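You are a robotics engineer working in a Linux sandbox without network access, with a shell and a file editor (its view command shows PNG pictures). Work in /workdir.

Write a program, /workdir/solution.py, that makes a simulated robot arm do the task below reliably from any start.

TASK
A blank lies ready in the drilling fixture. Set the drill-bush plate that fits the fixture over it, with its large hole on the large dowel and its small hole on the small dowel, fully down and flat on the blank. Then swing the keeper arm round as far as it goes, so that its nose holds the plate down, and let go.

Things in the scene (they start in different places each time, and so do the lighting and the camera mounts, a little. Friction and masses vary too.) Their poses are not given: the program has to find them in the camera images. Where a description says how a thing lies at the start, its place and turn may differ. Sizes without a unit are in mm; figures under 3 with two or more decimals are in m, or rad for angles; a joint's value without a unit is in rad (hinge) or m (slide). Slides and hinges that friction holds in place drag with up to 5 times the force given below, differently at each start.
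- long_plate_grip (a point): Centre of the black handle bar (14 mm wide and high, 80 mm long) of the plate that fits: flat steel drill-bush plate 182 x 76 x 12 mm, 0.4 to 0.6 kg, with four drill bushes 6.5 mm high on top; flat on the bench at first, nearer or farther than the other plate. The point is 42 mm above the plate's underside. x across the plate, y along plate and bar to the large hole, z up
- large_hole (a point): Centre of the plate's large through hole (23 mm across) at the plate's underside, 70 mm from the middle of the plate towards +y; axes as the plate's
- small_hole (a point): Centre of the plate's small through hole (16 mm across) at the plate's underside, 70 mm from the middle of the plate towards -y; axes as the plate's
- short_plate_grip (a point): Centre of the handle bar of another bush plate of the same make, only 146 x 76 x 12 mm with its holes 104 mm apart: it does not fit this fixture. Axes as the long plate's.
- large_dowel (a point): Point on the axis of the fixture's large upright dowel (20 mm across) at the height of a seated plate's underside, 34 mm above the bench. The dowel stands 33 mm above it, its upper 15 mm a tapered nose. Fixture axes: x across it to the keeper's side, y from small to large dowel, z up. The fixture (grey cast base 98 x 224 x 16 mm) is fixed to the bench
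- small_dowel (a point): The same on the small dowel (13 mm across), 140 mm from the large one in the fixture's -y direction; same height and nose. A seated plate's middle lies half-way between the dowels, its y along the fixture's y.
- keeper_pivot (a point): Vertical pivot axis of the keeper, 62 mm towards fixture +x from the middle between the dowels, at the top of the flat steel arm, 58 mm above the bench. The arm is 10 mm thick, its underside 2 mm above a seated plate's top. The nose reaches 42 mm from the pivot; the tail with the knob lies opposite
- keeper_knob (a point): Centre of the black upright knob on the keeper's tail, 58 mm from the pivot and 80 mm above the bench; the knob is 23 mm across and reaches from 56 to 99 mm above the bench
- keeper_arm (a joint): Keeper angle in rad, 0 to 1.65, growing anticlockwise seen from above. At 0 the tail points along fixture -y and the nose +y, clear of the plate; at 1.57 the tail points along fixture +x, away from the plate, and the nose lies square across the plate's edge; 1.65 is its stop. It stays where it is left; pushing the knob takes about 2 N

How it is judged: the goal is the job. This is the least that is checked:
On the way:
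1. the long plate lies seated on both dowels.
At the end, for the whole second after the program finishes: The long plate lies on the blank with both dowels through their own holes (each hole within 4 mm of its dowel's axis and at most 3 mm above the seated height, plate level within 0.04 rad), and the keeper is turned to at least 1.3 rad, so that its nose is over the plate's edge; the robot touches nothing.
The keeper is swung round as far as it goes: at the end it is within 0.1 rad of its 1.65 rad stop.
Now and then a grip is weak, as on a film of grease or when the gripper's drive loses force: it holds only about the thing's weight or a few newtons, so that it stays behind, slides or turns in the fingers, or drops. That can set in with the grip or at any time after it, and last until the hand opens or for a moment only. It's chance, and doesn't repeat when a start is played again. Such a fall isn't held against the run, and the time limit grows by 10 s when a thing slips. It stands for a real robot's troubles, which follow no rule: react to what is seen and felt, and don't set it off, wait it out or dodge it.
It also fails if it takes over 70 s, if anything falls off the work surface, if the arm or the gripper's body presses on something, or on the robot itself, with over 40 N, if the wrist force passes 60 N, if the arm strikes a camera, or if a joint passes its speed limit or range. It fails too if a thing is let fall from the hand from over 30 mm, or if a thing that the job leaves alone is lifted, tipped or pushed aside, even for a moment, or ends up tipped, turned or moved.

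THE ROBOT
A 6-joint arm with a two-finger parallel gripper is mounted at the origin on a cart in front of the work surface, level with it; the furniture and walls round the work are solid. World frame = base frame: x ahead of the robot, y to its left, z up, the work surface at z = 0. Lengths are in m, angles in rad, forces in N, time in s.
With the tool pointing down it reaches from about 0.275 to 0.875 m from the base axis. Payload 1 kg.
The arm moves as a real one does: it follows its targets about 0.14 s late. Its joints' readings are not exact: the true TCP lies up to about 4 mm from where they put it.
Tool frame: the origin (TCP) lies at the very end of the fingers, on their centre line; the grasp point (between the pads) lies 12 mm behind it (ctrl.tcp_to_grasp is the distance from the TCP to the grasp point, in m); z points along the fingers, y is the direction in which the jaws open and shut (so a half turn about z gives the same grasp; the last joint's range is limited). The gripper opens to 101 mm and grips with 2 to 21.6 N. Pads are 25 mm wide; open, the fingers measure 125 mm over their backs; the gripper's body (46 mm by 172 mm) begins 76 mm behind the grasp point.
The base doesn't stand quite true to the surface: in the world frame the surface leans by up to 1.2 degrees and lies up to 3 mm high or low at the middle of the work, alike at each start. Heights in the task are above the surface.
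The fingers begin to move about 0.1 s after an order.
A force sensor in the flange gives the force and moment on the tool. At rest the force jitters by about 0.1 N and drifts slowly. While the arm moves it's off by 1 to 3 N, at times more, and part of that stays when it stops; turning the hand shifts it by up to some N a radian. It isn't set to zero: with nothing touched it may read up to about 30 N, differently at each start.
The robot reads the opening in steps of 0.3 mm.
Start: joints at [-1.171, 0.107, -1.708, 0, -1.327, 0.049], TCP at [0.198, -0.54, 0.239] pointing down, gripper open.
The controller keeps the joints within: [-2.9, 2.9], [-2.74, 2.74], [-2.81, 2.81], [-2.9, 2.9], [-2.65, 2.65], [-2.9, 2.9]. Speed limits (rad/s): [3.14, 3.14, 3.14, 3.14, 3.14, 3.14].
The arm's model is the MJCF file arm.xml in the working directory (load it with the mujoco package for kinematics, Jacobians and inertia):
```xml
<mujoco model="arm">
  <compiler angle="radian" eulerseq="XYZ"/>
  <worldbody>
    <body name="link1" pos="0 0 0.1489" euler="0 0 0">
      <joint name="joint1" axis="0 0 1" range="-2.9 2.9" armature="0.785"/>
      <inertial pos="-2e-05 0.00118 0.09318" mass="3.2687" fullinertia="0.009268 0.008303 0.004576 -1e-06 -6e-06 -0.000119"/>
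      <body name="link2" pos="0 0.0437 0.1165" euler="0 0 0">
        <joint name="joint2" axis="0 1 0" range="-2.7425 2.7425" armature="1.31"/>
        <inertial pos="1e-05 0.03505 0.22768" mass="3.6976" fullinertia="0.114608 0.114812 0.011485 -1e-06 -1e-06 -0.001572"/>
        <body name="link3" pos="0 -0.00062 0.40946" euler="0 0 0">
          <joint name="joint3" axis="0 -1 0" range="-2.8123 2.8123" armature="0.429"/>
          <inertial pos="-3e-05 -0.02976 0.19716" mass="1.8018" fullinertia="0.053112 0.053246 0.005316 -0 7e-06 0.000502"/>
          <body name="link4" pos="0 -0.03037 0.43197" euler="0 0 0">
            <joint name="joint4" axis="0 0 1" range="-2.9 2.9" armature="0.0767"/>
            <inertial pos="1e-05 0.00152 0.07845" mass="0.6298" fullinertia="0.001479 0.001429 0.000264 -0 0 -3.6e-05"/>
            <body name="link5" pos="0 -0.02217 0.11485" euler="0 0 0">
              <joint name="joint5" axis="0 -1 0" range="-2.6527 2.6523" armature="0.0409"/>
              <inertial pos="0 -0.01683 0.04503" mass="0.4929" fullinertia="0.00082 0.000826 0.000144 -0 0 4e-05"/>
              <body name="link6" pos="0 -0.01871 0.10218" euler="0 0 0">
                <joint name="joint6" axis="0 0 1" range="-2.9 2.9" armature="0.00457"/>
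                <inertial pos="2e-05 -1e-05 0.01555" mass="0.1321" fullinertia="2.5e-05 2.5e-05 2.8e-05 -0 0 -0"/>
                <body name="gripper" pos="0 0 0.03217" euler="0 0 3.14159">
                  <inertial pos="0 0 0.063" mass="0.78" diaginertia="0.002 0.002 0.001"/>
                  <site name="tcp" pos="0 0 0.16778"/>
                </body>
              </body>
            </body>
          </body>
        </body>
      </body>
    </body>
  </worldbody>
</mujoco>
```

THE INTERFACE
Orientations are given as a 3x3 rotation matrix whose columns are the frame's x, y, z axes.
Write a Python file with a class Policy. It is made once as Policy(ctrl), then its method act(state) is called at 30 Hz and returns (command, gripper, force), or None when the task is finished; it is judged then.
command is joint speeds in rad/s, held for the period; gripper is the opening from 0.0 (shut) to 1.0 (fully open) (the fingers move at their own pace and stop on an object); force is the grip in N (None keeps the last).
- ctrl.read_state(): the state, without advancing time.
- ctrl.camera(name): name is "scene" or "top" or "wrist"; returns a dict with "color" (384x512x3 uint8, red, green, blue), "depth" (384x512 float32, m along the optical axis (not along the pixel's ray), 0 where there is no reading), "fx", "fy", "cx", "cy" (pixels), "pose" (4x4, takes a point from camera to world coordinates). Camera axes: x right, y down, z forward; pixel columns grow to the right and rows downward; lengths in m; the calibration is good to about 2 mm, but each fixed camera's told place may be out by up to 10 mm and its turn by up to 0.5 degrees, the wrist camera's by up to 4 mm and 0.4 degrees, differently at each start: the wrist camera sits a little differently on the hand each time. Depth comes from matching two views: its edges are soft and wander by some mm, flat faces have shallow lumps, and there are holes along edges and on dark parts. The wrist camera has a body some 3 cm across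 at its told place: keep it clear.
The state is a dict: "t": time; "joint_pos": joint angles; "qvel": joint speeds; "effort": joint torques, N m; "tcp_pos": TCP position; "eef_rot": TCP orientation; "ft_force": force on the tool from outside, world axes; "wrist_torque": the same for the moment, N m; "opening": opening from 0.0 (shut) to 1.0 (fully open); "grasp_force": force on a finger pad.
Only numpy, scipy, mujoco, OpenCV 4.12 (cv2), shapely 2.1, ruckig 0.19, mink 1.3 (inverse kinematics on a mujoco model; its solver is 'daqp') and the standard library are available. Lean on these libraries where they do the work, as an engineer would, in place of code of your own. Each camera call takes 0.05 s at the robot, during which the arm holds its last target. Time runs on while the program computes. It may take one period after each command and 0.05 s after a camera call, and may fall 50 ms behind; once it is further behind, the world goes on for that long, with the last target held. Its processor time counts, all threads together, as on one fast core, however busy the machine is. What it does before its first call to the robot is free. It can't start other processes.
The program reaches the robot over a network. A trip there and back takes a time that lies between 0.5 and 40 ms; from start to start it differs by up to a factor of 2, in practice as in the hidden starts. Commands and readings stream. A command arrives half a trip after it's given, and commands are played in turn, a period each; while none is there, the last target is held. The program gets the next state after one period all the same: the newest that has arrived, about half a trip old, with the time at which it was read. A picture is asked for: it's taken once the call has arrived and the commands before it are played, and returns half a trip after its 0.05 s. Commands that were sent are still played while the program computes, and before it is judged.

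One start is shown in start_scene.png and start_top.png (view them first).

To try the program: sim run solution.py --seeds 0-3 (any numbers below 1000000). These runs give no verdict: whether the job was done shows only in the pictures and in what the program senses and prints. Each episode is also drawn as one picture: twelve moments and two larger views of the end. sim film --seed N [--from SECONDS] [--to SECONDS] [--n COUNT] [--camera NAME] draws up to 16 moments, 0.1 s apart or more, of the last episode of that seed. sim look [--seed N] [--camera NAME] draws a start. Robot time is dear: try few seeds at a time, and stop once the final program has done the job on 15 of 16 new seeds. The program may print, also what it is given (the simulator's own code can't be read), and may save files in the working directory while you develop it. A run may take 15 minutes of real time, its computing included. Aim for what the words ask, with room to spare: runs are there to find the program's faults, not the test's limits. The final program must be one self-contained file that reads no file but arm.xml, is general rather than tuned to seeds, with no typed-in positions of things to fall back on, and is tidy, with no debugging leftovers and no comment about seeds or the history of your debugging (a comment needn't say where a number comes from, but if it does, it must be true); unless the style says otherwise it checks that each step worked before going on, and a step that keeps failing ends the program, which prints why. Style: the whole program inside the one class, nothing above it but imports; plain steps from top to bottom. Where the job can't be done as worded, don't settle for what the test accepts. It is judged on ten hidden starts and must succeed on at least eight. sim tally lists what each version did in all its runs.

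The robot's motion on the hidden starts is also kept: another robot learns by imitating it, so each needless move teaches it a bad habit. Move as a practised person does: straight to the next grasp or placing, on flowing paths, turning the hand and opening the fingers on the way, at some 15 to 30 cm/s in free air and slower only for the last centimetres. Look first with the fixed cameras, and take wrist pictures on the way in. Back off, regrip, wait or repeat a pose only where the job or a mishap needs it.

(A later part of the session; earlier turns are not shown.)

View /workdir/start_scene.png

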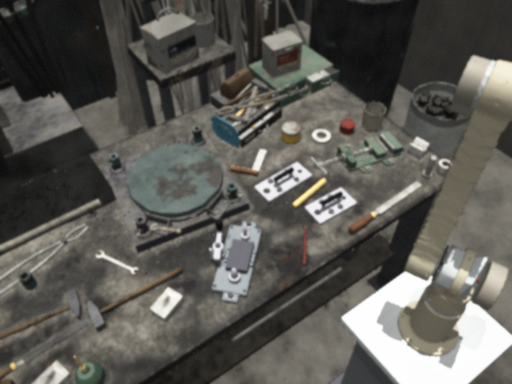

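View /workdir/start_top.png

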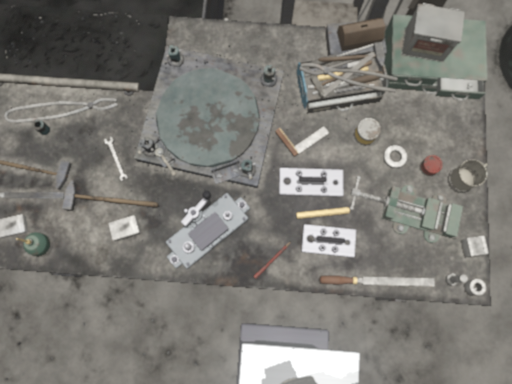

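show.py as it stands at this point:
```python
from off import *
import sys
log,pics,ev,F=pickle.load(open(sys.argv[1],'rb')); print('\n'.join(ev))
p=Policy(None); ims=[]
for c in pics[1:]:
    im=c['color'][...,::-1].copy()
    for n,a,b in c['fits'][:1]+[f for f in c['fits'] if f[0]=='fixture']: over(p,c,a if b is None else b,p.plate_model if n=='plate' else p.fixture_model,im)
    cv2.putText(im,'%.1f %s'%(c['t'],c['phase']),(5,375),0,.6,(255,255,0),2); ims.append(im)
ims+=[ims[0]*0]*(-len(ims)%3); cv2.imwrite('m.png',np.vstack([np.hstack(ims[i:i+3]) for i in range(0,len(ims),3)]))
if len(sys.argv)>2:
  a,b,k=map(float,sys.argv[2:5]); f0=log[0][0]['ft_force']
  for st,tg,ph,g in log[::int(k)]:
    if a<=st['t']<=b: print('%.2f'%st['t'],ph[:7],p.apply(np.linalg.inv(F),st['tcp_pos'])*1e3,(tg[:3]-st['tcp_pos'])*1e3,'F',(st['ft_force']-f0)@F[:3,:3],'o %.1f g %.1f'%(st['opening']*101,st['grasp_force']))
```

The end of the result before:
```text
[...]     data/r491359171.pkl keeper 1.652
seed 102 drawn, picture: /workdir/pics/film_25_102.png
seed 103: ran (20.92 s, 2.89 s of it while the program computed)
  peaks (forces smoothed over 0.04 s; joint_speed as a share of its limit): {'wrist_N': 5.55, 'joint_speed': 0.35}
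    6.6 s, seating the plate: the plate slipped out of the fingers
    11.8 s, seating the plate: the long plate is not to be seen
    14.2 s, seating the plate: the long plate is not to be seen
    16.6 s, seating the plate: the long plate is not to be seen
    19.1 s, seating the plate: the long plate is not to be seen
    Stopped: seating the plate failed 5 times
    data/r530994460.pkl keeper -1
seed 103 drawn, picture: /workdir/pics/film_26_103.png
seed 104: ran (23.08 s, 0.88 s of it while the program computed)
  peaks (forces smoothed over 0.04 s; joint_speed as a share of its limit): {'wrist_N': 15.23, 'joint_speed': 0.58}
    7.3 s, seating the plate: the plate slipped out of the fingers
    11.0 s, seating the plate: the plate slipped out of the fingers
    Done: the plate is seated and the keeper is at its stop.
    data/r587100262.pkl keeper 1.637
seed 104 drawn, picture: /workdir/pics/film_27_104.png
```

```bash
cd /workdir; python show.py data/r587100262.pkl 6.5 11.3 3; cp m.png m2.png; python show.py data/r491359171.pkl; cp m.png m3.png; python show.py data/r530994460.pkl
```

View /workdir/m.png

View /workdir/m2.png

```text
0.00 > reach_plate
2.78 plate [456.2 -88.8  -0.9  87.9   0.1   0.6] moved [ 8.2 -1.   8.4 -0.1  0.1 -0.1] 169
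2.78 plate [456.2 -88.8  -0.9 -92.    0.1   0.6] moved [ 0.  -0.   0.   0.1  0.   0. ] 143
2.78 way out [0. 0. 0.]
3.58 > grip_plate
4.08 > lift_plate
4.64 plate [457.4 -88.7  34.9  87.8   0.    0.7] moved [ 1.4  0.1 -0.7 -0.1 -0.1  0. ] 138
4.64 grasp [  -1.3   -0.1   27.7 -179.9   -0.1    0. ] off -1.3
4.64 > carry_plate
6.09 plate [399.3 239.7 106.  124.7   0.1   0.6] moved [ 0.  -0.1  0.  -0.  -0.1 -0. ] 123
6.09 grasp [  -1.3   -0.    27.7 -179.9   -0.2    0. ] off -1.3
6.09 fixture [445.9 313.   -6.1 123.4  -0.    0.8] moved [-3.  -1.8 -0.1 -2.6  0.   0.2] 100
6.44 > seat_plate
7.31 > recover
8.34 plate [444.1 313.1  28.  123.4  -0.1   0.7] moved [ 1.1 -2.9 34.  -0.6 -0.1  0.1] 162
8.34 > reach_plate
9.21 plate [444.1 313.2  27.8 123.5  -0.1   0.8] moved [ 0.   0.1 -0.2  0.1  0.   0. ] 152
9.21 plate [444.1 313.2  27.8 -56.6  -0.1   0.8] moved [-0.  -0.   0.  -0.1  0.  -0. ] 150
9.21 way out [0. 0. 0.]
9.99 > grip_plate
10.49 > lift_plate
11.03 > recover
12.06 plate [444.  312.7  28.  123.2  -0.1   0.8] moved [-0.3 -1.6 34.  -0.8 -0.1  0.1] 153
12.06 > reach_plate
12.99 plate [443.9 313.   27.8 123.3  -0.1   0.8] moved [ 0.1  0.3 -0.1  0.1 -0.   0.1] 156
12.99 plate [444.  313.   27.9 -56.7  -0.1   0.8] moved [-0.1  0.   0.   0.  -0.   0. ] 148
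12.99 way out [0. 0. 0.]
13.78 > grip_plate
14.28 > lift_plate
14.84 plate [443.  311.6  56.  123.2   0.3   1. ] moved [ 1.1 -0.4 -0.7  0.   0.1 -0. ] 133
14.84 grasp [ -1.1   0.4  27.7 180.    0.1  -0. ] off -1.2
14.84 > carry_plate
15.29 plate [446.6 314.4 101.6 123.3  -0.3   0.7] moved [ 0.1  0.1  0.  -0.  -0.1  0. ] 129
15.29 grasp [  -1.2    0.3   27.7 -180.     0.    -0. ] off -1.2
15.64 > seat_plate
17.11 > release_plate
17.38 plate [447.  314.2  27.8 123.4  -0.1   0.8] moved [ 1.3 -0.  -0.1  0.  -0.1  0. ] 119
17.38 keeper 0.137
17.38 > close_keeper
20.86 > leave_knob
21.73 keeper 1.637
6.51 seat_pl [-30.6 -11.3 138.4] [11.6 16.6 -2.8] F [-0.2  0.4 -4.2] o 13.9 g 21.6
6.61 seat_pl [-18.6  -7.  137.3] [ 8.8 12.7 -9.1] F [-0.1  0.  -2.9] o 13.9 g 21.6
6.71 seat_pl [ -8.3  -3.4 132.7] [  3.9   6.4 -14.4] F [ 1.1  0.7 -3.2] o 13.9 g 21.6
6.81 seat_pl [ -3.1  -1.1 124. ] [  0.9   1.6 -16.1] F [ 0.7 -0.3 -3.7] o 13.9 g 21.6
6.91 seat_pl [ -2.1  -0.4 113.7] [  0.4   0.5 -15.8] F [ 0.2  0.2 -3.8] o 13.9 g 21.6
7.01 seat_pl [ -0.8  -0.3 104.5] [ -0.6  -0.3 -14.7] F [ 0.3  0.6 -3.8] o 13.9 g 2.0
7.11 seat_pl [-1.1 -0.1 95.2] [ -0.3  -0.2 -10. ] F [-0.   0.2 -3.7] o 13.9 g 2.0
7.21 seat_pl [-1.9 -0.2 88.1] [ 0.4  0.4 -7.3] F [-0.1 -0.1 -3.9] o 13.9 g 2.0
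7.31 recover [ 0.5  0.  86. ] [-1.5 -1.1 -8.2] F [-0.7  0.7 -0.3] o 4.5 g 0.0
7.41 recover [ 3.1  0.1 84.2] [-3.6 -2.6 -6.4] F [0.7 0.1 0.3] o 0.6 g 0.0
7.51 recover [ 2.8  0.1 82.6] [-3.4 -2.5 -4.8] F [1.  0.1 0.8] o 9.4 g 0.0
7.61 recover [ 2.2  0.1 81.7] [-2.9 -2.  -2.8] F [ 1.  -0.1  1.1] o 23.2 g 0.0
7.71 recover [-3.   0.  76.9] [ 1.4  0.9 15.6] F [ 0.5 -0.4 -1. ] o 37.4 g 0.0
7.81 recover [-5.  -0.1 81.3] [ 3.   2.  35.6] F [ 1.   0.6 -1.8] o 48.0 g 0.0
7.91 recover [-5.  -0.1 99.5] [ 3.   1.8 46.3] F [ 0.8 -0.1 -1.2] o 49.8 g 0.0
8.01 recover [ -3.1  -0.3 127.1] [ 1.3  0.5 45.4] F [ 0.4  0.5 -0.1] o 50.1 g 0.0
8.11 recover [ -2.4  -0.6 155.6] [ 0.6 -0.1 34.9] F [-0.7  0.2  0.2] o 50.1 g 0.0
8.21 recover [ -1.6  -0.8 179.9] [-0.2 -0.7 14.6] F [0.4 0.2 1.1] o 50.1 g 0.0
8.31 recover [ -0.9  -1.  193.3] [-0.9 -1.2  1.2] F [0.1 0.3 0.8] o 50.1 g 0.0
8.64 reach_p [ -2.7  -1.4 193.9] [ 0.4  0.3 -1.2] F [ 0.4  0.  -0.4] o 50.1 g 0.0
8.74 reach_p [ -2.7  -1.4 193.5] [ 0.2  0.6 -5.1] F [0.4 0.1 0.3] o 50.1 g 0.0
8.84 reach_p [ -1.1  -1.7 192.3] [-1.5  0.3 -9.5] F [0.1 0.1 0. ] o 50.1 g 0.0
8.94 reach_p [ -1.2  -1.1 187.2] [ -1.3   0.3 -12.6] F [0.2 0.4 0.1] o 50.1 g 0.0
9.04 reach_p [ -1.4  -0.6 180.1] [ -1.    0.3 -16.3] F [ 0.3 -0.1  0.5] o 50.1 g 0.0
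9.14 reach_p [ -1.3   0.  170.9] [ -0.8  -0.2 -17.5] F [ 0.1 -0.4  0.3] o 50.1 g 0.0
9.29 reach_p [ -2.4   0.5 154.3] [  0.4   0.2 -12. ] F [1.1 0.4 0.2] o 50.1 g 0.0
9.39 reach_p [ -2.    0.5 147.9] [  0.1  -0.1 -21.1] F [-0.2  0.2  0.4] o 50.1 g 0.0
9.49 reach_p [  0.5   0.7 138.2] [ -1.9  -1.7 -28.5] F [ 0.7 -0.1  1.1] o 50.1 g 0.0
9.59 reach_p [ -1.5   0.9 120.1] [ -0.1  -0.7 -25.6] F [0.1 0.5 0.3] o 50.1 g 0.0
9.69 reach_p [ -2.4   1.  102.9] [  0.7  -0.1 -21.2] F [ 0.4  0.5 -0.8] o 50.1 g 0.0
9.79 reach_p [-2.   1.1 89.3] [  0.5  -0.4 -18.6] F [0.4 0.4 0.3] o 50.1 g 0.0
9.89 reach_p [-1.5  1.2 77.5] [  0.1  -0.7 -14.4] F [ 0.3 -0.3 -0.1] o 50.1 g 0.0
9.99 grip_pl [-1.9  1.  67.7] [ 0.3 -0.2 -6.8] F [-0.1  0.2 -0.3] o 50.1 g 0.0
10.09 grip_pl [-2.1  0.9 62.3] [ 0.5  0.1 -1.3] F [ 0.   0.1 -0.4] o 50.1 g 0.0
10.19 grip_pl [-1.3  0.8 61.7] [-0.2 -0.3 -0.8] F [ 0.3  0.1 -0. ] o 41.0 g 0.0
10.29 grip_pl [-0.8  0.8 61.9] [-0.6 -0.5 -1. ] F [0.7 0.1 0.4] o 27.5 g 0.0
10.39 grip_pl [-2.   0.7 61.5] [ 0.3  0.2 -0.6] F [-0.7  0.1  1. ] o 13.9 g 21.6
10.49 lift_pl [-1.7  0.7 61.5] [ 0.   0.  -0.4] F [-0.3  0.3  0.3] o 13.9 g 21.6
10.59 lift_pl [-1.7  0.7 61.5] [0.  0.  2.5] F [-0.3  0.2  0.2] o 13.9 g 21.6
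10.69 lift_pl [-1.7  0.7 61.5] [0.  0.  7.6] F [ 1.3  0.1 -2.2] o 13.9 g 21.6
10.79 lift_pl [-2.9  0.6 63.5] [ 0.9  0.8 15.1] F [ 1.9  0.1 -3.5] o 13.9 g 21.6
10.89 lift_pl [-2.9  0.4 71.5] [ 0.9  0.8 18.6] F [ 1.1  0.2 -3.4] o 13.9 g 21.6
10.99 lift_pl [-3.   0.2 82.6] [ 0.8  0.9 19.2] F [ 0.6 -0.1 -1.2] o 9.1 g 0.0
11.09 recover [-0.8  0.2 96.4] [-1.  -0.6  5.4] F [-0.1  0.1  0.2] o 1.2 g 0.0
11.19 recover [  0.9   0.2 104. ] [-2.4 -1.6 -2.2] F [0.4 0.2 0.3] o 5.4 g 0.0
11.29 recover [ -1.8   0.2 102.5] [-0.1 -0.1 -0.7] F [-0.2 -0.4 -0.2] o 18.4 g 0.0
0.00 > reach_plate
3.37 plate [623.7 -51.5  -7.1 106.6  -0.1   0.6] moved [-14.1  -3.  -15.9  -1.4   0.4  -0.1] 161
3.37 plate [623.3 -50.8  -7.1 -73.6  -0.1   0.6] moved [ 0.1 -0.8  0.  -0.2  0.  -0. ] 137
3.37 way out [-11.4  38.3  -0.4]
4.15 > grip_plate
4.65 > lift_plate
5.72 plate [613.3 -13.   33.6 106.5  -0.3   0.6] moved [ 0.8 -0.3 -0.4 -0.1 -0.1  0.1] 106
5.72 grasp [  -0.7    0.3   27.4 -179.9   -0.1    0.1] off -0.7
5.72 > carry_plate
7.41 > recover
8.44 plate [372.8 322.6 -12.1 127.8  -0.1   0.7] moved [ 0.1 -1.8  0.7 -0.2  0.4 -0.1] 167
8.44 > reach_plate
9.30 plate [372.8 322.5 -11.9 128.    0.1   0.8] moved [-0.  -0.   0.2  0.2  0.2 -0. ] 168
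9.30 plate [372.9 322.2 -12.  -52.1   0.    0.8] moved [ 0.2  0.3 -0.  -0.1  0.  -0. ] 142
9.30 way out [0. 0. 0.]
10.08 > grip_plate
10.58 > lift_plate
11.15 plate [373.2 322.2  24.7 128.    0.    0.8] moved [ 0.9 -0.4 -0.3 -0.  -0.1 -0. ] 102
11.15 grasp [  -0.8    0.4   27.3 -180.    -0.1   -0. ] off -0.8
11.15 > carry_plate
11.80 plate [371.8 332.7  97.1 128.   -0.3   0.8] moved [ 0.1  0.1 -0.   0.1  0.   0.1] 104
11.80 grasp [ -0.9   0.3  27.4 180.   -0.1   0.1] off -0.9
11.80 fixture [422.3 398.1 -13.  126.4   0.    0.8] moved [-0.  -4.3  0.2 -1.6  0.6 -0.1] 81
12.15 > seat_plate
13.75 > release_plate
14.02 plate [422.5 399.2  21.3 126.7   0.2   0.8] moved [ 0.5  0.4  0.3  0.3  0.1 -0.1] 93
14.02 keeper 0.084
14.02 > close_keeper
17.60 > leave_knob
18.47 keeper 1.652
0.00 > reach_plate
2.69 plate [ 432.4 -117.1   -1.9  102.2   -0.     0.5] moved [ -7.2 -16.8  -5.7   0.2   0.4   0.1] 183
2.69 plate [ 432.4 -117.2   -1.9  -77.8   -0.1    0.5] moved [ 0.   0.1  0.   0.1  0.  -0. ] 158
2.69 way out [0. 0. 0.]
3.48 > grip_plate
3.98 > lift_plate
4.54 plate [ 429.6 -117.4   34.1  102.1    0.     0.3] moved [-1.6 -0.1 -0.7 -0.1 -0.  -0.1] 117
4.54 grasp [   1.7    0.2   27.7 -179.9   -0.    -0.1] off 1.7
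4.54 > carry_plate
6.07 plate [385.  227.3 106.5 137.   -0.2   0.4] moved [-0.1  0.  -0.1 -0.   0.1  0.1] 115
6.07 grasp [   1.7    0.1   27.8 -179.9    0.    -0. ] off 1.7
6.07 fixture [422.1 308.3  -7.  135.9  -0.    0.6] moved [-1.5 -3.7 -2.9 -2.1  0.5 -0. ] 117
6.42 > seat_plate
6.62 > recover
11.79 > recover
14.22 > recover
16.62 > recover
```

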